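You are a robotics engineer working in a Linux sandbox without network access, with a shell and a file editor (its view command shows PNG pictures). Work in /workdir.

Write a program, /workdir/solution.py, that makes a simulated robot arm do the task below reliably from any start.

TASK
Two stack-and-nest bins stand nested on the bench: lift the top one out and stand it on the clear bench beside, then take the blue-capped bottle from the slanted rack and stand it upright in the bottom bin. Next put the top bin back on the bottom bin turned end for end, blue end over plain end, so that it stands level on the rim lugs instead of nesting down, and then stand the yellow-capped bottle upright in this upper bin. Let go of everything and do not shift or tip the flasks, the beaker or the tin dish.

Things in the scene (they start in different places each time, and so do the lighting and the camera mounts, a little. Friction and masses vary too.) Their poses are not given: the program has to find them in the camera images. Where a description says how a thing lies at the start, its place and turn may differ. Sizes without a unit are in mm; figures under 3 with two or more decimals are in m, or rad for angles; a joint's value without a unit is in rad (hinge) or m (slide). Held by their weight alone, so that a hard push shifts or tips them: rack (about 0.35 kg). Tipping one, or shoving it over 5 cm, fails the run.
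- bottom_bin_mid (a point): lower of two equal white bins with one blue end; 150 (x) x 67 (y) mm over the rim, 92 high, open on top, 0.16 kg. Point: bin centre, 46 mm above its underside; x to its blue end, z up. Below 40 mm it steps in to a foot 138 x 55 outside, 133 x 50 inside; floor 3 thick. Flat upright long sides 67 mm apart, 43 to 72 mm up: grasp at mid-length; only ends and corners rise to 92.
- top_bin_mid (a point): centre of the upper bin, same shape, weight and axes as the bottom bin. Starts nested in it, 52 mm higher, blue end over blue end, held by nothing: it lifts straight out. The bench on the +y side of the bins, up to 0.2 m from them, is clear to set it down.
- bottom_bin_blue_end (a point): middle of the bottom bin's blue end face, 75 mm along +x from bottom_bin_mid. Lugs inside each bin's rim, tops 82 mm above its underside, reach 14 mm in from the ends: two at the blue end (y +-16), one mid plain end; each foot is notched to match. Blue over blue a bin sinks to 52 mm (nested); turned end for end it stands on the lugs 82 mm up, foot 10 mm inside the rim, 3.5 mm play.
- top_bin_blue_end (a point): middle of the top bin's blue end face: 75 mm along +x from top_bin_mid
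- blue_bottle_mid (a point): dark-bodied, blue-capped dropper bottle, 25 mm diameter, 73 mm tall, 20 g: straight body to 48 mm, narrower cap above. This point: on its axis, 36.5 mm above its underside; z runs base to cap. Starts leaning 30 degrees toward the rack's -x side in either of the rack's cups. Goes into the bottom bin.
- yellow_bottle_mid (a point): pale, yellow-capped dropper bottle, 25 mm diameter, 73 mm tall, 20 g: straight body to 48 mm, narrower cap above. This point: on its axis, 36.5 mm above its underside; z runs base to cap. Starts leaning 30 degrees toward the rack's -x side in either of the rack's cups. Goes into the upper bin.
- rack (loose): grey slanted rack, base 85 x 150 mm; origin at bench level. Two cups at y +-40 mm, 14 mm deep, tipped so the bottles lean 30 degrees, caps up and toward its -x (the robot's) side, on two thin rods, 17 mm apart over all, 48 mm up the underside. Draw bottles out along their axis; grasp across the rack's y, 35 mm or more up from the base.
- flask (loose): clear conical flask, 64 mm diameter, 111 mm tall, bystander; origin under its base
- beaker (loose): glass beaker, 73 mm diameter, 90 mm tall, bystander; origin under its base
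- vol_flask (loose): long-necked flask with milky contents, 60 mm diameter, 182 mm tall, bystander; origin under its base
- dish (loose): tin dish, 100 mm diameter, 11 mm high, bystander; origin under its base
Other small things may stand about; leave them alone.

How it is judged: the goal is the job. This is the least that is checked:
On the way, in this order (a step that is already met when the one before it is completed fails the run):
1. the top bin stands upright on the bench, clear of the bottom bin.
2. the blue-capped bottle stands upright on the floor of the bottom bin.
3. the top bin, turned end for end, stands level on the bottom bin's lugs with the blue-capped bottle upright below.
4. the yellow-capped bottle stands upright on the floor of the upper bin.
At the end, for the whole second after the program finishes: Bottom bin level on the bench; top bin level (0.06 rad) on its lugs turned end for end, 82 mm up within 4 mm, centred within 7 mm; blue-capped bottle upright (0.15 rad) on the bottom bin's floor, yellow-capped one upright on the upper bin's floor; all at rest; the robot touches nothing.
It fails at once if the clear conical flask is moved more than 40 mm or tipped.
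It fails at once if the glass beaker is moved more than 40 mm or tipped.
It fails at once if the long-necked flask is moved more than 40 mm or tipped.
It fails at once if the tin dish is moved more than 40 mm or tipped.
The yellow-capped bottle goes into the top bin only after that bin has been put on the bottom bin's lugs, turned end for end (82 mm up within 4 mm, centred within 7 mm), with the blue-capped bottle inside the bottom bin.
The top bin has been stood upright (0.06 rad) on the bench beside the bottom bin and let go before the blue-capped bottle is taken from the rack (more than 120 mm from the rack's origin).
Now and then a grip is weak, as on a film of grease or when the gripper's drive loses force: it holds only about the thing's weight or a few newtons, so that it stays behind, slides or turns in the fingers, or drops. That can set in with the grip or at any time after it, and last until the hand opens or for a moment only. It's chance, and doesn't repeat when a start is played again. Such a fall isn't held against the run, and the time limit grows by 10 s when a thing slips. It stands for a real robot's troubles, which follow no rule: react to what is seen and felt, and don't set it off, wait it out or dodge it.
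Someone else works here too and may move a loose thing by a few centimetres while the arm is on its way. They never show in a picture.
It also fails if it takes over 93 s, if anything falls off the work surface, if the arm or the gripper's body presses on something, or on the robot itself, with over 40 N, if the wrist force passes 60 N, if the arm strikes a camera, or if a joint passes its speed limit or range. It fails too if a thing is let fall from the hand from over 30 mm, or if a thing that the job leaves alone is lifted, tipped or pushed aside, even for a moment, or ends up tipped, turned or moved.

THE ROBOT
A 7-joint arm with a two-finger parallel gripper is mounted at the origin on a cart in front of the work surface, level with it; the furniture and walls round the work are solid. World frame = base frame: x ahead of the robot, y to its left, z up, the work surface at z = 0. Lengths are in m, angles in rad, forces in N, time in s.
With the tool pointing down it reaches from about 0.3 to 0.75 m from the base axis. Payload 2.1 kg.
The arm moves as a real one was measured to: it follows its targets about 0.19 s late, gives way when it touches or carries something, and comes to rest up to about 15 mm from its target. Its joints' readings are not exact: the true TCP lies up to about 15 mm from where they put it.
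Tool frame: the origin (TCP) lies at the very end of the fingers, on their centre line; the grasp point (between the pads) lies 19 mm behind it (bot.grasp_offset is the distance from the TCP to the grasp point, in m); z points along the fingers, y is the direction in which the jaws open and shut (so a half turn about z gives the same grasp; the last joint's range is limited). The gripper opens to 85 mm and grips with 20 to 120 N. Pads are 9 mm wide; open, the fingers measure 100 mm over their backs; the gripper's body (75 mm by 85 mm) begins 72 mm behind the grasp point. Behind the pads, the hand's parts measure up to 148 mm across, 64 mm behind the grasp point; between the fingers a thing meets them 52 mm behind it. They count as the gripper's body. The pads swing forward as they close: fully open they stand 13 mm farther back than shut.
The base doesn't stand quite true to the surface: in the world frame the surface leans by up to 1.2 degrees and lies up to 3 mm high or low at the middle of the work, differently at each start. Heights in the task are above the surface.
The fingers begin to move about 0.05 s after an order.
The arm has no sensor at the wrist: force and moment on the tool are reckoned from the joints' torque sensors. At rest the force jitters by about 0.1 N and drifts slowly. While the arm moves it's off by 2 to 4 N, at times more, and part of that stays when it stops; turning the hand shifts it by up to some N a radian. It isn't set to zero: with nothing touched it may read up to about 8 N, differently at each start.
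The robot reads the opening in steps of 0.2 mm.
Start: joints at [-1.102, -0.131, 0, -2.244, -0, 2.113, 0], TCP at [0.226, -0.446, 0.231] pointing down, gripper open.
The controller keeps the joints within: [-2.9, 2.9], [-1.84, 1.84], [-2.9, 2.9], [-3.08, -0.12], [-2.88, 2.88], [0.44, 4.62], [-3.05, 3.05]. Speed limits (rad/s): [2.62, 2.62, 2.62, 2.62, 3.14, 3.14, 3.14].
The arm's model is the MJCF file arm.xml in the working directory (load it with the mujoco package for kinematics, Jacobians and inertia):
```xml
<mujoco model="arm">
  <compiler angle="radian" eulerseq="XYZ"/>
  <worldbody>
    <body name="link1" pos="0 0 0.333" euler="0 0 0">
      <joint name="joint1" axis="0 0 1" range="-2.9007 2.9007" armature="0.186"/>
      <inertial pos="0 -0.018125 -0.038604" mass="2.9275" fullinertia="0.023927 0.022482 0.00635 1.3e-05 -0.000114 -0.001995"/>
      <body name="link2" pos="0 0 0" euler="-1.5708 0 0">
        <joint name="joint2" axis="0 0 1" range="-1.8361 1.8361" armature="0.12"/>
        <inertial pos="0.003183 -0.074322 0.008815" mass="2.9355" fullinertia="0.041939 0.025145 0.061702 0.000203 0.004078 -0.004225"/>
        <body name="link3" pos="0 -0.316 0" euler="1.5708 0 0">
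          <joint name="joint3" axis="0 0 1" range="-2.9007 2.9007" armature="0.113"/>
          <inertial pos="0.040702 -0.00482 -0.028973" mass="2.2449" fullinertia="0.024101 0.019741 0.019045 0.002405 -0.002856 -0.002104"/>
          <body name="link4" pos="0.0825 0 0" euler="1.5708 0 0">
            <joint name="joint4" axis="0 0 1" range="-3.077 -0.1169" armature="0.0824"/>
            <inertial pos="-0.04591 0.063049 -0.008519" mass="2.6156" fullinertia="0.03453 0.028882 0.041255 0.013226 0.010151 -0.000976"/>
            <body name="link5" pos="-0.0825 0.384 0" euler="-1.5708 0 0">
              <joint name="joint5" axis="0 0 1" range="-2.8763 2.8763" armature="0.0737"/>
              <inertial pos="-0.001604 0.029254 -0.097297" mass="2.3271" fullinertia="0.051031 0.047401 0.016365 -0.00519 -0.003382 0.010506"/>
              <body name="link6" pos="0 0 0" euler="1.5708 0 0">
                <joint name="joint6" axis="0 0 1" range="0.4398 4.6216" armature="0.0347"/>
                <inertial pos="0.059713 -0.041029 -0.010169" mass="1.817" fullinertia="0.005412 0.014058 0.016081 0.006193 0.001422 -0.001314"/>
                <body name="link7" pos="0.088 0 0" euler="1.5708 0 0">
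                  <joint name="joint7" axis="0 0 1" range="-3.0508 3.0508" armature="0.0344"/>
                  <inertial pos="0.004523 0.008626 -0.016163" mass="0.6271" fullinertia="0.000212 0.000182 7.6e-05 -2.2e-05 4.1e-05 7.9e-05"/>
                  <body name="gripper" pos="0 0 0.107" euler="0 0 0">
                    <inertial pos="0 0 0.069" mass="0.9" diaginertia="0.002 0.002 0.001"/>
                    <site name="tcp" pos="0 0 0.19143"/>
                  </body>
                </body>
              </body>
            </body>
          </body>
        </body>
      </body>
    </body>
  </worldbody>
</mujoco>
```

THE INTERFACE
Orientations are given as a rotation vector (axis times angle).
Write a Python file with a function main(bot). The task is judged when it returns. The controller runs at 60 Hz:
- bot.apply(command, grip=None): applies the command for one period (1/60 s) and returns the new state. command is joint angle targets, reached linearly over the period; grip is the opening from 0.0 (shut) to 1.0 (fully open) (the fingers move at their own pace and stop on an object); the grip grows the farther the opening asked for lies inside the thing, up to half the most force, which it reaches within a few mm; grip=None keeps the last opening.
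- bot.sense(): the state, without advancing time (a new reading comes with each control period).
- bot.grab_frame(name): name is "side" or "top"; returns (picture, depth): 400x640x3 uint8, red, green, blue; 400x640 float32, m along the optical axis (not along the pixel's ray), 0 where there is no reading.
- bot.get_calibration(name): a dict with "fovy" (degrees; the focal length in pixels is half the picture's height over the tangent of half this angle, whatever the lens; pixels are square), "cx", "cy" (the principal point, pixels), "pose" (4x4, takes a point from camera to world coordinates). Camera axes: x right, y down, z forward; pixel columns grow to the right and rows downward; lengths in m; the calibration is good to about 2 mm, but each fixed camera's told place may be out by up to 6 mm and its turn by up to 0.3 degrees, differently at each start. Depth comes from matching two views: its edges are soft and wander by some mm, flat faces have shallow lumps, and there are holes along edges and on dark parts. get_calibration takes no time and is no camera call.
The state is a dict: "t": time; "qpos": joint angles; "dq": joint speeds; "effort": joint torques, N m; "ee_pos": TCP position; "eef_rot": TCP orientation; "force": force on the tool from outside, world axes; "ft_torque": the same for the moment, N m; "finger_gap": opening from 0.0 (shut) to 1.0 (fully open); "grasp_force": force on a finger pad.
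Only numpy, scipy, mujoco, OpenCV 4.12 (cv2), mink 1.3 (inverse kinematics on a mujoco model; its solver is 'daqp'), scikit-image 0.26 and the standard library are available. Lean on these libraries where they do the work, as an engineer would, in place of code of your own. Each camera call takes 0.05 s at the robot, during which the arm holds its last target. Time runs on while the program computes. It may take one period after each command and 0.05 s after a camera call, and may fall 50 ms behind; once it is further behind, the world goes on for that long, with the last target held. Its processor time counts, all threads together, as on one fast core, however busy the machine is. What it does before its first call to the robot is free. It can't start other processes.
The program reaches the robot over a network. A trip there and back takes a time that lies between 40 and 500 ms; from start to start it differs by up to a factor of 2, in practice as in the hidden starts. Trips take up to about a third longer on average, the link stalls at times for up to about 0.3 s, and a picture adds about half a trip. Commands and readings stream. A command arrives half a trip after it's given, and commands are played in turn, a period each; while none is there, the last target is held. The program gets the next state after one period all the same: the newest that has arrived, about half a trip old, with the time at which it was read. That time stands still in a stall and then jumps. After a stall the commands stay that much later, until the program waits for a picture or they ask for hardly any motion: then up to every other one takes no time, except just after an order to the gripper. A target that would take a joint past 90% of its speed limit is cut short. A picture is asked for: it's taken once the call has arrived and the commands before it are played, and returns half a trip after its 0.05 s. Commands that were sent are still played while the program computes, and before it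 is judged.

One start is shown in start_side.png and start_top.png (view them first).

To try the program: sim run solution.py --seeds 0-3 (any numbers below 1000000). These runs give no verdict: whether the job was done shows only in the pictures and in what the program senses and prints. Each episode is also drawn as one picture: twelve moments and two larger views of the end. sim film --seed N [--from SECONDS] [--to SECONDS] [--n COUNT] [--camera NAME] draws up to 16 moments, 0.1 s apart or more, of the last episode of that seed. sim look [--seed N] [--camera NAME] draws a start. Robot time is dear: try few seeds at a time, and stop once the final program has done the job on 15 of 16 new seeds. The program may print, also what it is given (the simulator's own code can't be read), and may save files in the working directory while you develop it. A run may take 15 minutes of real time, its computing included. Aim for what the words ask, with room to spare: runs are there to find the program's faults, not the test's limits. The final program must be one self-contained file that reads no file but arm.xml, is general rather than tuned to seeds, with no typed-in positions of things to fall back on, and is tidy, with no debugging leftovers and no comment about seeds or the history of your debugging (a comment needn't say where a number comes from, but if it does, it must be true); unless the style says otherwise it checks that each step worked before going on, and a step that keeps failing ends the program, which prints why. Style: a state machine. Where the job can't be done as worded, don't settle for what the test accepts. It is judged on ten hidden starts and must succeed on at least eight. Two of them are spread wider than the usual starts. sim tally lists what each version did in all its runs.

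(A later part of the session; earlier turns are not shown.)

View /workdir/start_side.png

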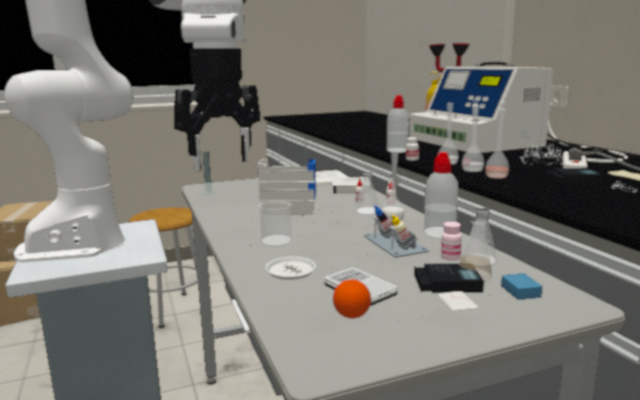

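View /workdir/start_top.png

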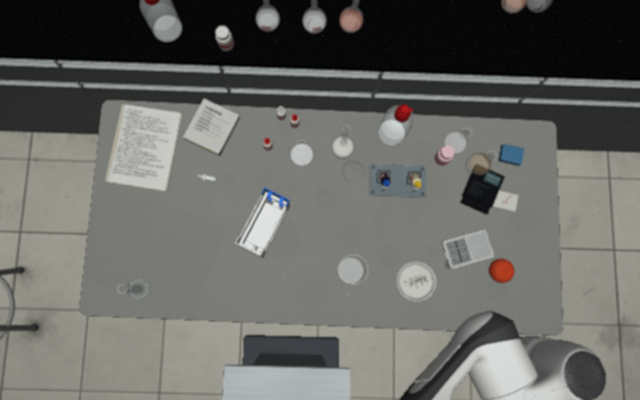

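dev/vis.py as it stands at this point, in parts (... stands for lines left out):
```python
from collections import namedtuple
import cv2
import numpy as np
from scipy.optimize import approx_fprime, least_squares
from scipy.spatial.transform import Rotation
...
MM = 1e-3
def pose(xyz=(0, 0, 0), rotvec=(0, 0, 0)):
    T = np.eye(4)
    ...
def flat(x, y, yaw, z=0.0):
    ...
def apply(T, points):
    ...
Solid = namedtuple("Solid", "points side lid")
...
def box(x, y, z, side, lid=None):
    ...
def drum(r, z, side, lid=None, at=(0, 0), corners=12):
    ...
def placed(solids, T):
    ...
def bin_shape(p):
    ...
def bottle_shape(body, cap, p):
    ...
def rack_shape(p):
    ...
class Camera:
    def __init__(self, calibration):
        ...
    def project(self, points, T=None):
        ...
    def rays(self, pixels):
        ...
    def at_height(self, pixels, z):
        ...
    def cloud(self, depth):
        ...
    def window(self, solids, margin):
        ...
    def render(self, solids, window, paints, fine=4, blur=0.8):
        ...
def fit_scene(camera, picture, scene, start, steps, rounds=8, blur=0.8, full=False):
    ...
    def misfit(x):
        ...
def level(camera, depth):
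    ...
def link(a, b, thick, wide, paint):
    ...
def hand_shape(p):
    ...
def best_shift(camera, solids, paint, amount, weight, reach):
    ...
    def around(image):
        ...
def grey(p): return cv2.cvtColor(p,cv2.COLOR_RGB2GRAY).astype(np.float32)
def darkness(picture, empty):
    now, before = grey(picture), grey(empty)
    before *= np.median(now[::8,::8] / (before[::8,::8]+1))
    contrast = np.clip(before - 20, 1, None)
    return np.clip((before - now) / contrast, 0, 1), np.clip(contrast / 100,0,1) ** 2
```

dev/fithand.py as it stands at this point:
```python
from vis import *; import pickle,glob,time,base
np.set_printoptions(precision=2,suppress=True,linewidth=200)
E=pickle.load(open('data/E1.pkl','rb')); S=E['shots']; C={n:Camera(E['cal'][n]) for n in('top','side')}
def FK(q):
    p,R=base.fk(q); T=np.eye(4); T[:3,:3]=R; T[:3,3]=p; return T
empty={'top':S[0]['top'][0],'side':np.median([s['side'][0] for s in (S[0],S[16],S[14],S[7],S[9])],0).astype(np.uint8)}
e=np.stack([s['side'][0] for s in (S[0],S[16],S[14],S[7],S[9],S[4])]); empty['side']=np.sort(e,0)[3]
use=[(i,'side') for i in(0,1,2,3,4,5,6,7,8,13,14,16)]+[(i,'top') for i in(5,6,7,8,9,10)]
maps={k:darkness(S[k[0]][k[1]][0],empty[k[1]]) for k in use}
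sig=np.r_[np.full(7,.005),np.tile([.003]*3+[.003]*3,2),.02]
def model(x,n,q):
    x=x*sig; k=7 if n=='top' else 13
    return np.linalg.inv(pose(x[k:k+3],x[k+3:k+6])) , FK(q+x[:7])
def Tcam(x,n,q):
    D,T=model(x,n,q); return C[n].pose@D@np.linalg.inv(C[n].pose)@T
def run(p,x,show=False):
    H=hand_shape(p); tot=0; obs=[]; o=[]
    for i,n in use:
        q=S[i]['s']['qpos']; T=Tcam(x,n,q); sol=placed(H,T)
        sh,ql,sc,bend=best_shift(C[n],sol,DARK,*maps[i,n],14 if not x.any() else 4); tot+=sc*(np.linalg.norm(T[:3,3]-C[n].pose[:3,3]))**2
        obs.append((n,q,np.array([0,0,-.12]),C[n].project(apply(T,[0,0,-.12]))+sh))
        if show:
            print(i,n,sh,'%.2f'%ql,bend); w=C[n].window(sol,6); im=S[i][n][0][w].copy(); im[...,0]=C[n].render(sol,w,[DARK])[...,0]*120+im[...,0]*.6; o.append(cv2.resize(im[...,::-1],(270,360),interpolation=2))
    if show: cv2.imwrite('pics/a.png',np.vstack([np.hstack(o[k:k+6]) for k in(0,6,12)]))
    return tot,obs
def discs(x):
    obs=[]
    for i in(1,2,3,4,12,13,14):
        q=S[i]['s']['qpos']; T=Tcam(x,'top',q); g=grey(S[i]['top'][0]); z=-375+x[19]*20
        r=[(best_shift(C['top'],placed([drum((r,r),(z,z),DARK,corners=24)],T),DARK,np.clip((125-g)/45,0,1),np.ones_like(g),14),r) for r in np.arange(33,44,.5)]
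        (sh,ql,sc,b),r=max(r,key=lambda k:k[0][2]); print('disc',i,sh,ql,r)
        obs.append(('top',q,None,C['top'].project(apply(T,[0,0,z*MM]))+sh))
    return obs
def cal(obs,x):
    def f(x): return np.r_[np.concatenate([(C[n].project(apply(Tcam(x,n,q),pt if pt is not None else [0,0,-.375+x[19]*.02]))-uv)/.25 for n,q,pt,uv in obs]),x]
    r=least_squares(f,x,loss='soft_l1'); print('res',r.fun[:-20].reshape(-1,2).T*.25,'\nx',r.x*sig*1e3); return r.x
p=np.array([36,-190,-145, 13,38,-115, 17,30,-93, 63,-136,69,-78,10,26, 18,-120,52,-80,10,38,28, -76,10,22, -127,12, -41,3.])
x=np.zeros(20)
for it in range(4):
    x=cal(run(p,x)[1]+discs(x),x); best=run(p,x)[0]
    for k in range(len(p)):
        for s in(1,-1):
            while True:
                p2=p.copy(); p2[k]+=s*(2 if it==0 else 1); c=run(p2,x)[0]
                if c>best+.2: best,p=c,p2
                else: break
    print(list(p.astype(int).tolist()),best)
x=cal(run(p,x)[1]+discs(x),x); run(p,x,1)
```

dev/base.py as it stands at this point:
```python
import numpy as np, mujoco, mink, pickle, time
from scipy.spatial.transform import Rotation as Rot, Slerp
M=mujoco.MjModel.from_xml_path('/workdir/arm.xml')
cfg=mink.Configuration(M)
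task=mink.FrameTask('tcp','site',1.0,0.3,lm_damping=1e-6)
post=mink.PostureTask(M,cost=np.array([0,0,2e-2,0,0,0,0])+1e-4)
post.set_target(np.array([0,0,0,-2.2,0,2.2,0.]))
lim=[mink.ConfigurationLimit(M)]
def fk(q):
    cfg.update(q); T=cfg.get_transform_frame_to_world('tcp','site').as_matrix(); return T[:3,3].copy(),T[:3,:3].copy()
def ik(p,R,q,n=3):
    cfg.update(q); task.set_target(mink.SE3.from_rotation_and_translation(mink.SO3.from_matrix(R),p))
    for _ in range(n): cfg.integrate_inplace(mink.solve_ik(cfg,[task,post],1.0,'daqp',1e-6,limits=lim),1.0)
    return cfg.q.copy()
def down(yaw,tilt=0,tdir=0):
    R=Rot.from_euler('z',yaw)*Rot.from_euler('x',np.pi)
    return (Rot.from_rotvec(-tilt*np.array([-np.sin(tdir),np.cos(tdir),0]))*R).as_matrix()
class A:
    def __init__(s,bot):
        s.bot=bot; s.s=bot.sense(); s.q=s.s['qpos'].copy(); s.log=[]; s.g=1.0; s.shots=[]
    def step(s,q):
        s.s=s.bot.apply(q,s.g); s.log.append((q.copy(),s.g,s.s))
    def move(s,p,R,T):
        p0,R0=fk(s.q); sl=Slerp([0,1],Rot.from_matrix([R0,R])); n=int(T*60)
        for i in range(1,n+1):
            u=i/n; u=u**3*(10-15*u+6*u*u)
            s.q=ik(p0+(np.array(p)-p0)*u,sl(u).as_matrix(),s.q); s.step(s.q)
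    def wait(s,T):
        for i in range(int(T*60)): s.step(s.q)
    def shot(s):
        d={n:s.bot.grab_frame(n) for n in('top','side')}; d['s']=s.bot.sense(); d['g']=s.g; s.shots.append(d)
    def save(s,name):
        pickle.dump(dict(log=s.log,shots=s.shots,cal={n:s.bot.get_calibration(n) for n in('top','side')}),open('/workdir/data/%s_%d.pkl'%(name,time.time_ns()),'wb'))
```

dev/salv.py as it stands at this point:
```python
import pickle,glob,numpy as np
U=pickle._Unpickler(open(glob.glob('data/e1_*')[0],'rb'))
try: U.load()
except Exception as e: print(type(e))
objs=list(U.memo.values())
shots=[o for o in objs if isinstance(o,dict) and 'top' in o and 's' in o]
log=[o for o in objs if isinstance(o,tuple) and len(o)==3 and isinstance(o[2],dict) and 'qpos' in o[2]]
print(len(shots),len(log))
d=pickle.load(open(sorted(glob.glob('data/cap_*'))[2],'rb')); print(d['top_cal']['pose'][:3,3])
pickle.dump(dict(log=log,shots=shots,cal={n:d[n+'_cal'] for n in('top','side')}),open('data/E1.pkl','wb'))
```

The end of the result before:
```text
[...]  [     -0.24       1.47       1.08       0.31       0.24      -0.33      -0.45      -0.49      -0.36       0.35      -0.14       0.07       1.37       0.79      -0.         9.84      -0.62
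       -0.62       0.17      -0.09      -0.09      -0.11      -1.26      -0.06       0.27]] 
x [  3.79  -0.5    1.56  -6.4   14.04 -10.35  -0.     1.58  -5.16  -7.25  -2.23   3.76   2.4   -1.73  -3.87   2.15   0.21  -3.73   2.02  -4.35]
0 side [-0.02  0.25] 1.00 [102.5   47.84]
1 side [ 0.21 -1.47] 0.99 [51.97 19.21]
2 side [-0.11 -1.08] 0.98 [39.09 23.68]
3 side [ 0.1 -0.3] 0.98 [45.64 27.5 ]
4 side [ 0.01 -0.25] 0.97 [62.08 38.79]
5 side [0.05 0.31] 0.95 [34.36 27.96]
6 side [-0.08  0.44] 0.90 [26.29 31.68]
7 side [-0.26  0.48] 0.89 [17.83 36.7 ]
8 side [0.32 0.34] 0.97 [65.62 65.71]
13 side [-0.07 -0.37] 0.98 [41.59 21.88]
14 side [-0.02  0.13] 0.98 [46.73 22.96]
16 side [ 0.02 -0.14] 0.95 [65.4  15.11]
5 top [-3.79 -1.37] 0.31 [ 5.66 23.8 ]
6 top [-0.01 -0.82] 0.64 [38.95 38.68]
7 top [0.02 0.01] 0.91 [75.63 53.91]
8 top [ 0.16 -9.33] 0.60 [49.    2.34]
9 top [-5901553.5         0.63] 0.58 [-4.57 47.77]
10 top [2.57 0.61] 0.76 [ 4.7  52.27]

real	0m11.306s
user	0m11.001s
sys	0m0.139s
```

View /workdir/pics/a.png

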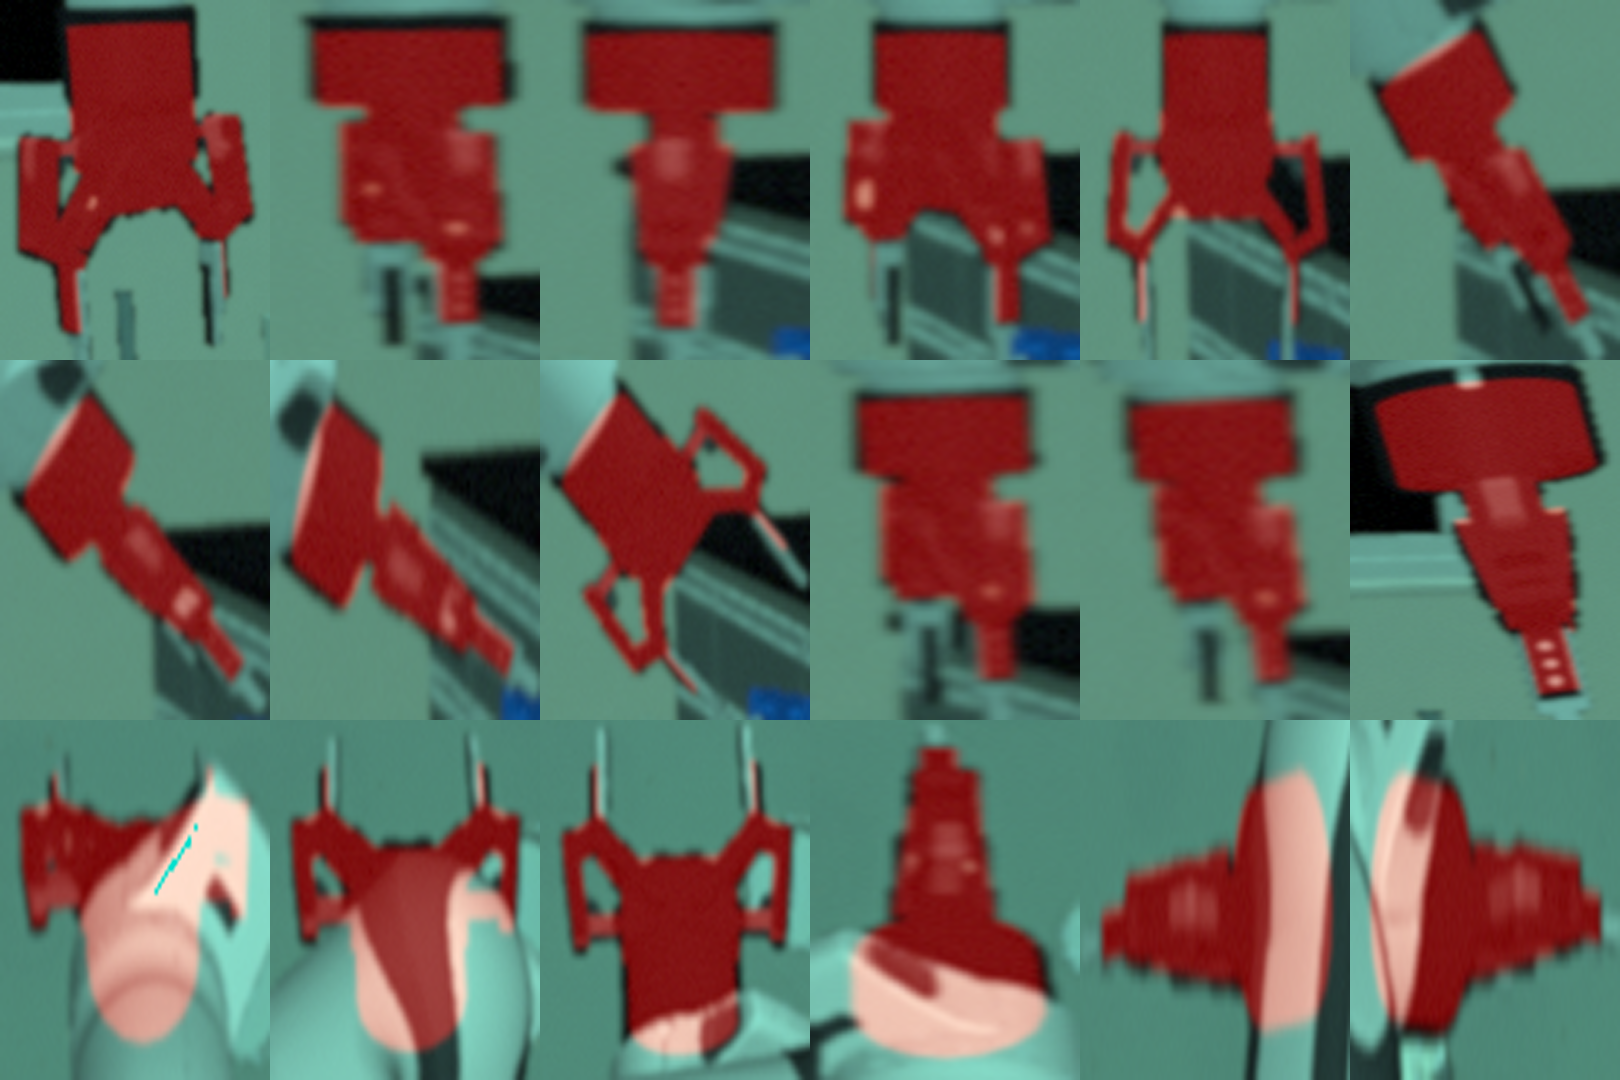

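```bash
cd /workdir; python - <<'E'
s=open('dev/vis.py').read()
s=s.replace('''    return np.clip((before - now) / contrast, 0, 1), np.clip(contrast / 100,0,1) ** 2''','''    hidden = cv2.dilate((now > before + 20).astype(np.uint8), np.ones((5, 5),np.uint8))
    return np.clip((before - now) / contrast, 0, 1), np.clip(contrast / 100,0,1) ** 2 * (1 - hidden)
WRIST=[drum((55,55),(-400,-186),METAL)]
def masked(camera,T,weight):
    w=weight.copy(); cv2.fillConvexPoly(w,cv2.convexHull(camera.project(apply(T,WRIST[0].points)).round().astype(np.int32)),0); return w''')
open('dev/vis.py','w').write(s)
s=open('dev/fithand.py').read()
s=s.replace("*maps[i,n],14","maps[i,n][0],masked(C[n],T,maps[i,n][1]),14").replace("(1,2,3,4,12,13,14)","(1,2,3,4,13,14)").replace("np.arange(33,44,.5)","np.arange(30,40,.5)").replace("np.full(7,.005)","np.full(7,.008)")
s=s.replace("    for k in range(len(p)):","    x=cal(run(p,x)[1]+discs(x),x); best=run(p,x)[0]\n    for k in [0]+list(range(2,len(p))):")
s=s.replace("e=np.stack([s['side'][0] for s in (S[0],S[16],S[14],S[7],S[9],S[4])]); empty['side']=np.sort(e,0)[3]","")
s=s.replace("darkness(S[k[0]][k[1]][0],empty[k[1]])","darkness(S[k[0]][k[1]][0],S[0 if k[0] not in (0,16) else 14][k[1]][0])")
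open('dev/fithand.py','w').write(s)
E
time OMP_NUM_THREADS=1 python dev/fithand.py | tail -36
```

View /workdir/pics/a.png

```text
disc 2 [ 0.02 -0.02] 1.01101 33.0
disc 3 [ 0.04 -0.  ] 1.0103558 33.0
disc 4 [0.03 0.01] 1.0114536 33.0
disc 13 [-0.01  0.01] 1.0097393 34.0
disc 14 [-0.02 -0.05] 1.0036894 34.0
res [[ 0.3  -0.01 -0.01 -0.07  0.03 -0.29  0.14  0.16 -0.25  0.09 -0.02 -0.13  0.27  0.   -0.04 -0.19  0.27 -0.13  0.01 -0.01 -0.03 -0.03  0.01  0.02]
 [ 0.11 -0.1  -0.04 -0.06  0.17  0.31  0.04  0.05 -0.   -0.27 -0.04 -0.14 -0.16  0.1  -0.    0.08  0.04  0.06 -0.12  0.   -0.01 -0.02 -0.02  0.03]] 
x [  1.     8.04   3.11  -3.22  14.1  -11.37   0.     1.8   -4.92  -0.71  -1.08   3.72  -0.94  -2.25  -1.95  -0.61   0.99  -1.9   -1.2    4.76]
[36, -190, -148, 9, 36, -115, 9, 32, -94, 61, -134, 68, -79, 10, 22, 9, -123, 47, -82, 10, 37, 25, -75, 6, 22, -127, 7, -40, 5] 22951.47960995498
disc 1 [-0.02  0.11] 1.0012522 33.5
disc 2 [ 0.02 -0.01] 1.0114033 33.0
disc 3 [ 0.03 -0.01] 1.0112671 33.0
disc 4 [0.03 0.02] 1.0115004 33.0
disc 13 [-0.02  0.02] 1.0101026 34.0
disc 14 [-0.   -0.03] 1.0041071 34.0
res [[ 0.29 -0.01 -0.04 -0.04  0.01 -0.24  0.21  0.12 -0.28  0.1  -0.02 -0.13  0.25 -0.   -0.03 -0.2   0.31 -0.15  0.01 -0.01 -0.02 -0.03  0.01  0.02]
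 [ 0.16 -0.06 -0.02 -0.08  0.17  0.29 -0.03  0.07 -0.01 -0.23 -0.03 -0.17 -0.13  0.14  0.01  0.07  0.01  0.04 -0.12 -0.   -0.01 -0.03 -0.02  0.04]] 
x [  0.93   8.25   3.12  -3.06  14.24 -11.4    0.     1.93  -5.06  -0.97  -1.18   3.6   -1.06  -2.31  -2.18  -0.62   0.85  -1.81  -1.2    4.65]
0 side [-0.29 -0.17] 0.98 [108.25  52.98]
1 side [0.01 0.06] 0.96 [56.87 19.62]
2 side [0.04 0.02] 0.95 [38.87 13.69]
3 side [0.04 0.05] 0.95 [38.08 22.81]
4 side [-0.01 -0.17] 0.94 [43.36 27.68]
5 side [ 0.26 -0.29] 0.95 [29.17 17.45]
6 side [-0.17  0.  ] 0.89 [16.49 17.48]
7 side [-0.11 -0.06] 0.87 [12.25 25.22]
8 side [0.28 0.02] 0.97 [48.76 50.71]
13 side [-0.1   0.24] 0.96 [40.8   7.17]
14 side [0.02 0.02] 0.95 [36.56 11.64]
16 side [0.16 0.17] 0.93 [76.86 23.54]
5 top [-0.28  0.14] 0.93 [15.27 18.2 ]
6 top [ 0.   -0.14] 0.87 [44.69 42.38]
7 top [ 0.03 -0.02] 0.99 [79.76 54.72]
8 top [ 0.19 -0.05] 0.94 [50.59  9.05]
9 top [-0.32 -0.01] 0.96 [12.01 54.86]
10 top [ 0.16 -0.04] 0.97 [10.28 58.29]

real	0m11.948s
user	0m11.713s
sys	0m0.119s
```

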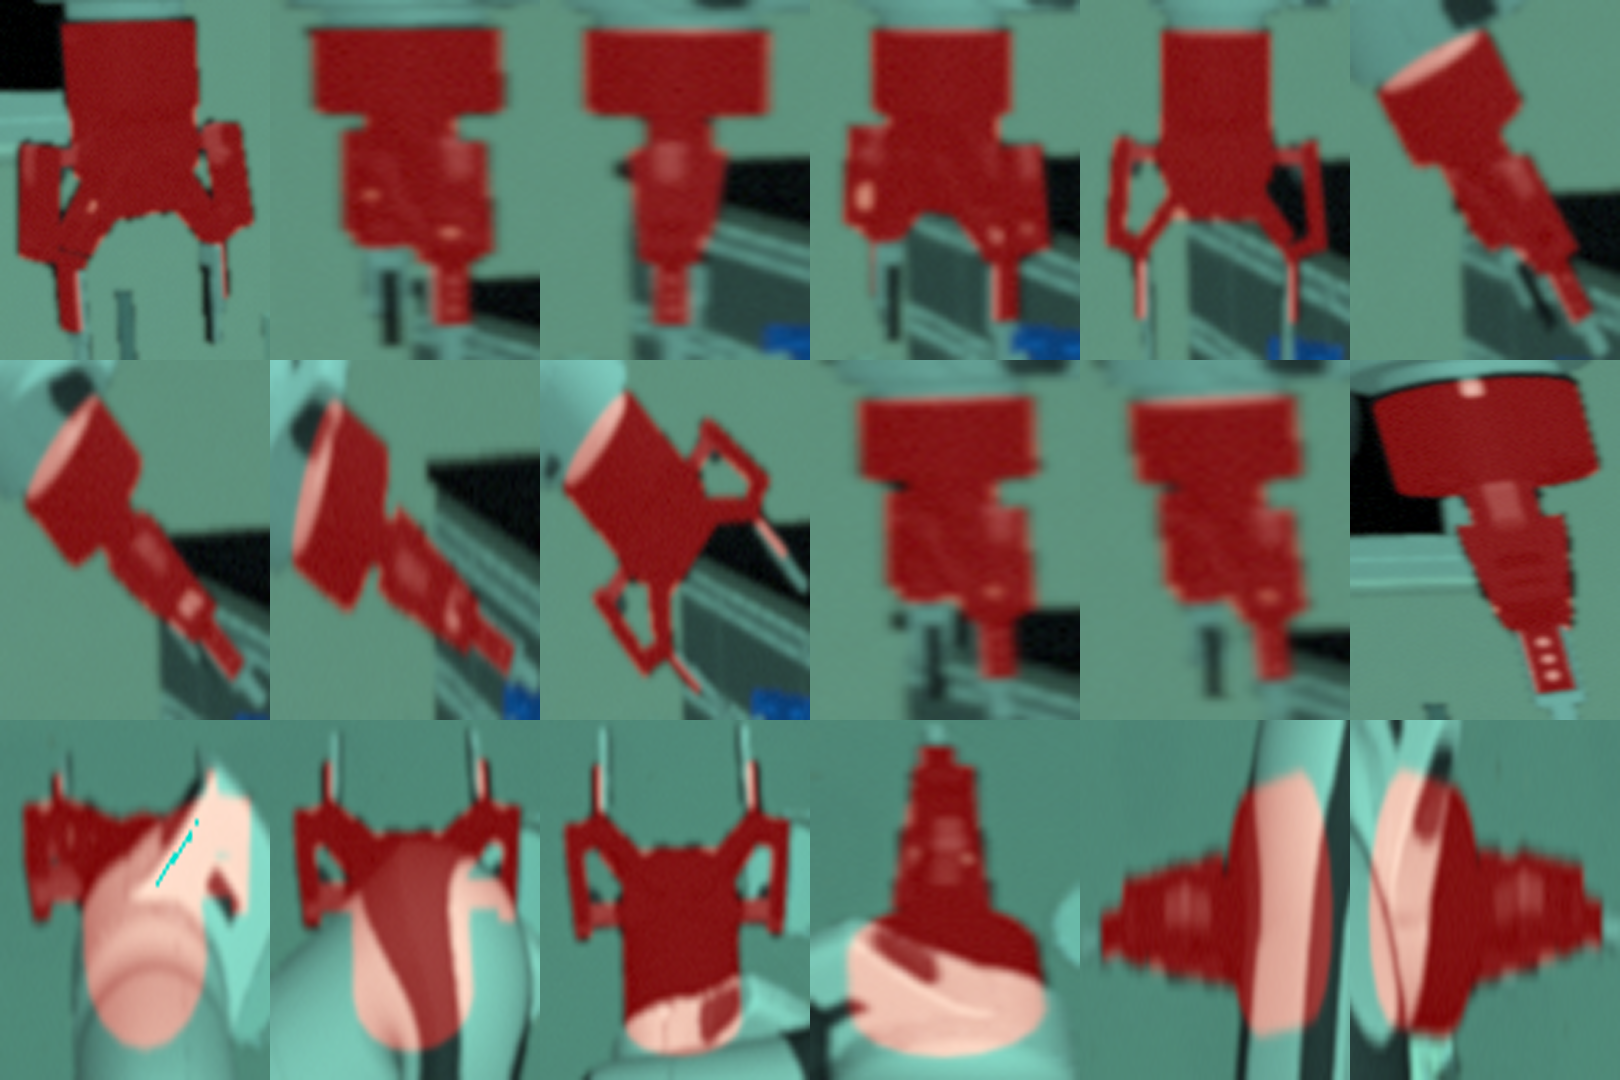

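```bash
cd /workdir; cat > dev/ik.py <<'E'
import numpy as np, mujoco, mink
from scipy.spatial.transform import Rotation
M=mujoco.MjModel.from_xml_path('/workdir/arm.xml')
cfg=mink.Configuration(M)
task=mink.FrameTask('tcp','site',100.0,30.0,lm_damping=1e-1)
post=mink.PostureTask(M,cost=[0,0,.5,0,.4,0,0]); post.set_target(np.zeros(7))
lim=[mink.ConfigurationLimit(M,min_distance_from_limits=.08)]
def FK(q):
    cfg.update(q); return cfg.get_transform_frame_to_world('tcp','site').as_matrix()
def IK(T,q,n=30):
    cfg.update(q); task.set_target(mink.SE3.from_matrix(T))
    for _ in range(n): cfg.integrate_inplace(mink.solve_ik(cfg,[task,post],1.0,'daqp',.3,limits=lim),1.0)
    return cfg.q.copy()
def tool(p,yaw,tilt=0):
    T=np.eye(4); T[:3,:3]=Rotation.from_euler('ZYX',[yaw,-tilt,np.pi]).as_matrix(); T[:3,3]=p; return T
def seed(T):
    az=np.arctan2(T[1,3],T[0,3]); return np.array([az,.1,0,-2.3,0,2.5,az-np.arctan2(T[1,0],T[0,0])])
def G(T): return IK(T,seed(T))
E
cat > dev/cov.py <<'E'
from vis import *; from ik import *; import pickle,time
np.set_printoptions(precision=2,suppress=True,linewidth=200)
E=pickle.load(open('data/E1.pkl','rb')); C={n:Camera(E['cal'][n]) for n in('top','side')}
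for x,y,yaw in((.6,-.2,-.25),(.6,-.2,.3),(.5,-.3,.5),(.5,-.3,-.5),(.5,-.1,.5),(.66,-.15,-.4),(.66,-.3,.4)):
  for back in(0,.12):
    T=tool((x,y,.04),yaw,.5236)@pose((0,0,-back)); t=time.time(); q=G(T); t=time.time()-t; print(x,y,yaw,back,q,(FK(q)-T)[:3,3]*1e3,abs(FK(q)-T)[:3,:3].max().round(4),round(t,3))
sig=np.r_[np.full(7,.008),np.tile([.003]*3+[.003]*3,2)]
def hand(x,q): x=x*sig; return C['top'].pose@np.linalg.inv(pose(x[7:10],x[10:13]))@np.linalg.inv(C['top'].pose)@FK(q+x[:7])
def side(x): x=x*sig; return C['top'].pose@np.linalg.inv(pose(x[7:10],x[10:13]))@np.linalg.inv(C['top'].pose)@C['side'].pose@pose(x[13:16],x[16:19])
def ob(x,o):
    n,q,p=o; P=p if q is None else apply(hand(x,q),p); return C[n].project(P,side(x) if n=='side' else None)/.3
H=[0,0,-.12]; DI=[0,0,-.37]
ties=[('side',None,[.6,-.2,.05]),('side',None,[.58,.1,.13])]
q0=E['shots'][0]['s']['qpos']; st=[('side',q0,H)]
def hov(x,y): q=G(tool((x,y,.19),0)); return [('side',q,H),('top',q,DI)]
def til(x,y,z,t,yaw=0): q=G(tool((x,y,z),yaw,t)); print(q); return [('side',q,H),('top',q,[0,0,-.09])]
tg=[G(tool((.51,.1,.1),0)),G(tool((.51,.25,.04),0)),G(tool((.6,-.2,.04),0,.52))]
def rep(name,obs):
    J=approx_fprime(np.zeros(19),lambda x:np.concatenate([ob(x,o) for o in obs]),1e-3); P=np.linalg.inv(J.T@J+np.eye(19)); out=[]
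    for q in tg:
        A=approx_fprime(np.zeros(19),lambda x:hand(x,q)[:3,3],1e-3); out.append(np.sqrt(np.diag(A@P@A.T))*1e3)
    print(name,*out)
rep('none',ties); rep('hover',ties+st+hov(.51,.1)); rep('hover2',ties+st+hov(.51,.1)+hov(.45,-.2))
for a in((.55,0,.25,.6),(.55,0,.25,.8),(.55,.1,.25,.8),(.55,-.1,.25,1.0),(.55,.1,.25,1.0)): rep('tilt%s'%(a,),ties+st+hov(.51,.1)+til(*a))
rep('all',ties+st+hov(.51,.1)+til(.55,0,.25,.8)+hov(.51,.25)+til(.55,-.2,.13,.52))
rep('all-notilt',ties+st+hov(.51,.1)+hov(.51,.25)+til(.55,-.2,.13,.52))
E
python dev/cov.py
```

```text
0.6 -0.2 -0.25 0 [-0.47  0.42  0.12 -2.39 -0.05  3.32 -0.06] [ 0.    0.01 -0.  ] 0.0001 0.003
0.6 -0.2 -0.25 0.12 [-0.28  0.    0.01 -2.59  0.43  3.12 -0.45] [0.03 0.04 0.06] 0.0006 0.002
0.6 -0.2 0.3 0 [-1.17  0.56  0.77 -2.3   0.18  3.08 -1.03] [ 0.05 -0.01 -0.04] 0.0003 0.002
0.6 -0.2 0.3 0.12 [-0.5   0.06  0.05 -2.38  0.89  2.69 -1.52] [ 0.01 -0.01  0.04] 0.0004 0.002
0.5 -0.3 0.5 0 [-0.95  0.37  0.28 -2.24  0.88  2.64 -1.96] [ 0.02 -0.03  0.02] 0.0003 0.002
0.5 -0.3 0.5 0.12 [-0.87  0.09  0.05 -2.3   0.76  2.38 -1.88] [ 0.   -0.01  0.02] 0.0002 0.002
0.5 -0.3 -0.5 0 [-0.63  0.33  0.06 -2.55 -0.06  3.41 -0.01] [ 0.    0.01 -0.  ] 0.0001 0.002
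0.5 -0.3 -0.5 0.12 [-0.39 -0.13 -0.13 -2.77  0.16  3.17 -0.19] [0.01 0.03 0.03] 0.0004 0.002
0.5 -0.1 0.5 0 [-0.34  0.17  0.11 -2.52  1.43  2.81 -2.09] [ 0.04 -0.06  0.11] 0.0008 0.002
0.5 -0.1 0.5 0.12 [-0.2  -0.25 -0.2  -2.72  0.87  2.67 -1.65] [-0.01 -0.    0.07] 0.0003 0.002
0.66 -0.15 -0.4 0 [ 0.08  0.51 -0.28 -2.23  0.01  3.23  0.26] [ 0.   -0.02 -0.01] 0.0002 0.002
0.66 -0.15 -0.4 0.12 [-0.09  0.11 -0.16 -2.42 -0.58  3.04  0.72] [ 0.03 -0.04  0.05] 0.0006 0.002
0.66 -0.3 0.4 0 [-0.87  0.67  0.4  -1.85  0.49  2.73 -1.41] [ 0.02 -0.01  0.  ] 0.0002 0.002
0.66 -0.3 0.4 0.12 [-0.8   0.36  0.21 -1.96  0.65  2.51 -1.51] [ 0.01 -0.01  0.01] 0.0002 0.002
none [6.41 7.45 5.89] [6.99 7.99 6.12] [6.28 8.93 6.31]
hover [1.92 2.25 1.16] [2.02 2.43 1.27] [1.71 2.03 1.78]
hover2 [1.47 1.93 1.01] [1.5  2.12 1.15] [1.37 1.5  1.67]
[-0.   -0.32  0.   -2.67 -0.    2.95  0.  ]
tilt(0.55, 0, 0.25, 0.6) [1.07 1.46 1.05] [1.4  1.59 1.21] [1.19 1.51 1.48]
[-0.   -0.3   0.   -2.82 -0.    3.32 -0.  ]
tilt(0.55, 0, 0.25, 0.8) [1.17 1.94 1.09] [1.45 1.99 1.22] [1.15 1.43 1.52]
[-0.44 -0.35  0.64 -2.78 -0.15  3.28  0.42]
tilt(0.55, 0.1, 0.25, 0.8) [1.1  1.74 1.11] [1.31 1.65 1.25] [1.32 1.91 1.67]
[-0.4  -0.1  -0.06 -2.82 -0.68  3.78  0.31]
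tilt(0.55, -0.1, 0.25, 1.0) [1.42 1.95 1.1 ] [1.63 2.08 1.21] [1.12 1.29 1.59]
[ 0.4  -0.1   0.06 -2.82  0.68  3.78 -0.31]
tilt(0.55, 0.1, 0.25, 1.0) [1.4  2.22 1.09] [1.45 2.36 1.2 ] [1.32 1.96 1.58]
[-0.   -0.3   0.   -2.82 -0.    3.32 -0.  ]
[-0.4   0.07  0.09 -2.46  0.93  2.96 -1.2 ]
all [1.07 1.36 0.84] [1.26 1.58 0.97] [0.87 1.06 1.26]
[-0.4   0.07  0.09 -2.46  0.93  2.96 -1.2 ]
all-notilt [1.59 1.75 0.86] [1.67 2.08 0.99] [1.14 1.22 1.3 ]
```

```bash
cd /workdir; cat > dev/servo.py <<'E'
from ik import *; from vis import pose; from collections import deque; import itertools
from multiprocessing import Pool
np.set_printoptions(precision=2,suppress=True,linewidth=200)
PS=[np.r_[71.84,18.6,45.91,62.54,29.28,60.48,12.78,9.33,3.86,5.44,13.09,3.03,6.55,1.58,1.22,1.41,.73,1.13,.86,1.53,.53,450,16.9,40,2.2,np.zeros(7)],
    np.r_[np.load('/workdir/data/x.npy')[:25],np.log(np.load('/workdir/data/x.npy')[29:])*.3]]
PS[1][14:21]+=[0,.7,0,.55,0,.05,0]
class Fake:
    def __init__(s,x,q,delay):
        s.m=mujoco.MjModel.from_xml_path('/workdir/arm.xml'); s.m.opt.gravity[:]=0; s.m.opt.timestep=1/240; s.m.opt.integrator=3; s.x=x
        s.m.dof_damping[:]=x[7:14]; s.m.dof_frictionloss[:]=x[14:21]; s.m.dof_solimp[:,:2]=.998; s.d=mujoco.MjData(s.m); s.d.qpos[:]=q; s.Q=deque([q]*delay); s.j=np.zeros((6,7))
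    def apply(s,c):
        s.Q.append(c); c=s.Q.popleft(); x=s.x; d=s.d; j=s.j
        for _ in range(4):
            mujoco.mj_step1(s.m,d); mujoco.mj_jacSite(s.m,d,j[:3],j[3:],0); e=c-d.qpos
            d.qfrc_applied[:]=x[:7]*e+j.T@(np.repeat(x[21:23],3)*(j@e)-np.repeat(x[23:25],3)*(j@d.qvel))+x[25:]; mujoco.mj_step2(s.m,d)
        return d.qpos.copy()
KQ=np.array([80,35,48,45,50,53,19.]); KX=np.repeat([450,24],3); FC=np.array([1.15,1.3,.7,1.0,1.3,1.45,.7]); D=mujoco.MjData(M)
def jac(q):
    D.qpos[:]=q; mujoco.mj_kinematics(M,D); mujoco.mj_comPos(M,D); j=np.zeros((6,7)); mujoco.mj_jacSite(M,D,j[:3],j[3:],0); return j
class Ctl:
    def __init__(s,b,q,P): s.b=b; s.ref=q; s.q=q; s.h=deque([q]*8,8); s.trim=np.zeros(7); s.P=P; s.dir=np.zeros(7)
    def step(s,r):
        ki,comp,e0,v0,al=s.P
        v=(r-s.ref)*60; s.ref=r; e=s.h[0]-s.q; slow=abs(r-s.h[0]).max()*7.5<.3; s.h.append(r); j=jac(r)
        if slow: s.trim=np.clip(s.trim+ki*e/60,-.04,.04)
        else: s.trim*=.97
        s.dir+=al*(np.tanh(v/v0+(e/e0 if slow else 0))-s.dir)
        s.q=s.b.apply(r+.12*v+s.trim+comp*np.linalg.solve(np.diag(KQ)+j.T@(KX[:,None]*j),FC*s.dir))
def sm(n): u=np.arange(1,n+1)/n; return u**3*(10-15*u+6*u*u)
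rng=np.random.default_rng(0); TR=[]
for k in range(10):
    a=tool((rng.uniform(.45,.6),rng.uniform(-.3,.3),.2),rng.uniform(-.5,.5)); b=tool((rng.uniform(.47,.58),rng.uniform(0,.2),.16),rng.uniform(-.5,.5))
    if k%2: b=tool((rng.uniform(.5,.62),rng.uniform(-.3,-.15),.08),rng.uniform(-.3,.3),.52)
    qa,qb=G(a),G(b); q=qb; path=[]
    for u in sm(54): q=IK(b@pose((0,0,.04*u)),q,2); path.append(q)
    TR.append((qa,qb,b,path))
def trial(P):
    out=[]
    for x in PS:
      for dl in(7,10):
        for qa,qb,b,path in TR:
            c=Ctl(Fake(x,qa,dl),qa,P); r=[]
            er=lambda:np.linalg.norm((np.linalg.inv(b)@FK(c.q))[:2,3])*1e3
            for u in sm(90): c.step(qa+(qb-qa)*u)
            for k in range(3):
                for i in range(20): c.step(qb)
                r.append(er())
            m=0
            for q in path: c.step(q); m=max(m,er())
            r.append(m)
            for k in range(3):
                for i in range(20): c.step(q)
                r.append(er())
            out.append(r)
    out=np.array(out); return P,out.mean(0),np.percentile(out,95,axis=0)
if __name__=='__main__':
    L=[(0,0,1,1,1),(2.5,0,1,1,1),(3.5,0,1,1,1)]+list(itertools.product((1,2),(.5,.75),(.003,.006,.012),(.01,),(.3,)))
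    for r in Pool(4).map(trial,L): print(*r)
E
time OMP_NUM_THREADS=1 python dev/servo.py
```

```text
(0, 0, 1, 1, 1) [2.28 2.22 2.21 3.33 2.34 2.27 2.24] [3.18 3.19 3.21 5.25 3.16 2.99 2.94]
(2.5, 0, 1, 1, 1) [4.95 5.19 1.87 4.01 1.54 1.62 2.09] [7.89 7.22 3.44 6.54 3.92 3.27 4.46]
(3.5, 0, 1, 1, 1) [7.35 5.88 2.05 4.59 2.32 4.06 2.11] [11.33  9.81  3.39  7.27  6.83  6.99  4.81]
(1, 0.5, 0.003, 0.01, 0.3) [1.81 2.17 1.88 2.86 1.26 0.84 0.68] [3.05 3.27 2.78 4.4  2.17 1.2  1.08]
(1, 0.5, 0.006, 0.01, 0.3) [1.74 2.1  1.88 2.89 1.36 0.97 0.77] [3.02 3.31 2.85 4.39 2.36 1.43 1.11]
(1, 0.5, 0.012, 0.01, 0.3) [1.6  1.9  1.74 2.99 1.57 1.13 0.86] [3.   3.02 2.69 4.58 2.87 1.68 1.2 ]
(1, 0.75, 0.003, 0.01, 0.3) [2.08 2.51 1.83 2.39 0.67 0.69 0.7 ] [3.81 3.84 2.66 4.08 1.22 1.1  1.2 ]
(1, 0.75, 0.006, 0.01, 0.3) [1.94 2.42 1.87 2.44 0.79 0.5  0.5 ] [3.63 3.99 2.78 4.07 1.34 0.97 1.02]
(1, 0.75, 0.012, 0.01, 0.3) [1.71 2.26 1.8  2.56 1.1  0.74 0.56] [3.27 3.95 3.02 4.23 1.72 1.16 1.08]
(2, 0.5, 0.003, 0.01, 0.3) [3.87 4.24 1.86 2.93 0.77 0.92 1.  ] [6.68 6.65 2.64 4.34 1.49 1.72 2.15]
(2, 0.5, 0.006, 0.01, 0.3) [3.77 4.22 1.97 3.09 0.82 0.81 0.82] [6.51 6.68 2.77 4.4  1.78 1.66 1.63]
(2, 0.5, 0.012, 0.01, 0.3) [3.57 4.18 2.14 3.27 1.01 0.68 0.7 ] [6.2  6.71 3.11 4.56 2.12 1.57 1.63]
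(2, 0.75, 0.003, 0.01, 0.3) [4.22 4.31 1.68 2.39 0.75 1.17 0.81] [7.61 7.03 2.19 3.85 1.47 2.47 1.82]
(2, 0.75, 0.006, 0.01, 0.3) [4.03 4.27 1.75 2.59 0.73 1.08 0.84] [7.46 7.06 2.4  4.19 1.61 2.21 2.11]
(2, 0.75, 0.012, 0.01, 0.3) [3.75 4.21 1.83 2.81 0.81 0.89 0.84] [7.02 7.03 2.62 4.07 1.58 1.43 2.51]

real	0m4.872s
user	0m15.958s
sys	0m0.128s
```

```bash
cd /workdir; python - <<'E'
s=open('dev/servo.py').read()
s=s.replace("ki,comp,e0,v0,al=s.P","ki,comp,e0,v0,al,g=s.P")
s=s.replace("if slow: s.trim=np.clip(s.trim+ki*e/60,-.04,.04)","s.es.append(e); de=(e-s.es[0])*15; s.calm=s.calm+1 if slow else 0\n        if s.calm>10: s.trim=np.clip(s.trim+ki*e/60/(1+(de/g)**2),-.04,.04)")
s=s.replace("else: s.trim*=.97","elif not slow: s.trim*=.97").replace("s.P=P;","s.P=P; s.es=deque(maxlen=5); s.calm=0;")
s=s.replace("[(0,0,1,1,1),(2.5,0,1,1,1),(3.5,0,1,1,1)]+list(itertools.product((1,2),(.5,.75),(.003,.006,.012),(.01,),(.3,)))","list(itertools.product((1,2,4),(.6,.8),(.003,.006),(.005,),(.4,),(.004,.015)))")
open('dev/servo.py','w').write(s)
E
time OMP_NUM_THREADS=1 python dev/servo.py
```

```text
(1, 0.6, 0.003, 0.005, 0.4, 0.004) [1.05 0.89 0.85 2.37 1.31 1.06 0.87] [2.14 1.85 1.8  4.35 2.52 2.23 1.73]
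(1, 0.6, 0.003, 0.005, 0.4, 0.015) [1.07 0.92 0.78 2.31 1.08 0.84 0.67] [2.16 2.   1.52 3.93 2.04 1.83 1.45]
(1, 0.6, 0.006, 0.005, 0.4, 0.004) [1.14 0.95 0.9  2.4  1.45 1.2  0.97] [2.25 1.98 1.82 4.4  2.75 2.49 1.87]
(1, 0.6, 0.006, 0.005, 0.4, 0.015) [1.14 0.94 0.82 2.31 1.17 0.95 0.75] [2.1  1.98 1.46 4.   2.21 2.02 1.63]
(1, 0.8, 0.003, 0.005, 0.4, 0.004) [0.72 0.76 0.68 2.01 0.8  0.6  0.57] [1.58 1.4  1.36 3.63 1.62 1.1  0.99]
(1, 0.8, 0.003, 0.005, 0.4, 0.015) [0.77 0.84 0.73 2.01 0.71 0.55 0.52] [1.74 1.58 1.36 3.51 1.5  0.97 0.94]
(1, 0.8, 0.006, 0.005, 0.4, 0.004) [0.85 0.78 0.72 2.09 0.99 0.7  0.66] [1.8  1.54 1.34 3.71 1.99 1.36 1.32]
(1, 0.8, 0.006, 0.005, 0.4, 0.015) [0.81 0.77 0.69 2.06 0.83 0.57 0.5 ] [1.78 1.47 1.26 3.51 1.71 1.06 0.9 ]
(2, 0.6, 0.003, 0.005, 0.4, 0.004) [1.13 1.15 0.97 2.53 1.26 0.87 0.62] [2.19 1.66 1.61 4.8  2.77 2.04 1.18]
(2, 0.6, 0.003, 0.005, 0.4, 0.015) [1.29 1.18 0.95 2.61 0.99 0.95 0.61] [2.49 2.21 1.8  4.14 2.04 1.65 1.31]
(2, 0.6, 0.006, 0.005, 0.4, 0.004) [1.16 1.09 0.97 2.64 1.45 1.04 0.73] [2.12 1.64 1.66 4.9  3.03 2.48 1.31]
(2, 0.6, 0.006, 0.005, 0.4, 0.015) [1.29 1.14 0.95 2.69 1.09 1.07 0.71] [2.29 2.05 1.84 4.24 2.13 1.71 1.26]
(2, 0.8, 0.003, 0.005, 0.4, 0.004) [0.77 1.07 0.86 2.32 0.93 0.69 0.43] [1.77 1.93 1.53 4.04 1.73 1.28 0.82]
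(2, 0.8, 0.003, 0.005, 0.4, 0.015) [0.96 1.38 0.92 2.19 0.81 0.72 0.45] [2.11 2.5  1.6  3.34 1.63 1.69 0.93]
(2, 0.8, 0.006, 0.005, 0.4, 0.004) [0.75 0.96 0.83 2.37 1.01 0.8  0.54] [1.55 1.93 1.48 4.25 2.31 1.48 1.08]
(2, 0.8, 0.006, 0.005, 0.4, 0.015) [0.88 1.15 0.92 2.35 0.9  0.67 0.41] [1.93 2.03 1.72 3.49 1.73 1.69 0.8 ]
(4, 0.6, 0.003, 0.005, 0.4, 0.004) [1.68 2.07 1.19 2.64 1.17 1.17 0.88] [3.18 3.49 3.06 5.11 2.74 2.23 1.76]
(4, 0.6, 0.003, 0.005, 0.4, 0.015) [2.05 2.34 0.93 2.59 1.71 1.28 0.62] [3.99 4.63 2.24 4.1  3.56 3.33 1.82]
(4, 0.6, 0.006, 0.005, 0.4, 0.004) [1.7  2.02 1.27 2.81 1.37 1.32 1.01] [3.28 3.59 3.11 5.54 2.69 2.44 2.02]
(4, 0.6, 0.006, 0.005, 0.4, 0.015) [2.   2.3  0.98 2.89 1.79 1.47 0.79] [3.82 4.41 2.24 4.4  3.7  3.16 1.95]
(4, 0.8, 0.003, 0.005, 0.4, 0.004) [1.17 1.99 0.84 2.41 1.15 0.79 0.61] [2.55 3.53 2.38 4.05 2.09 1.41 1.36]
(4, 0.8, 0.003, 0.005, 0.4, 0.015) [1.68 2.61 0.85 2.13 1.61 1.17 0.51] [3.89 5.25 1.99 3.15 3.81 2.56 1.24]
(4, 0.8, 0.006, 0.005, 0.4, 0.004) [1.07 1.94 1.07 2.62 1.38 0.88 0.8 ] [2.22 3.69 2.39 4.42 2.44 1.86 1.69]
(4, 0.8, 0.006, 0.005, 0.4, 0.015) [1.51 2.54 1.02 2.42 1.65 1.32 0.8 ] [3.42 4.71 2.19 3.73 3.82 2.58 1.57]

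real	0m7.415s
user	0m26.733s
sys	0m0.174s
```

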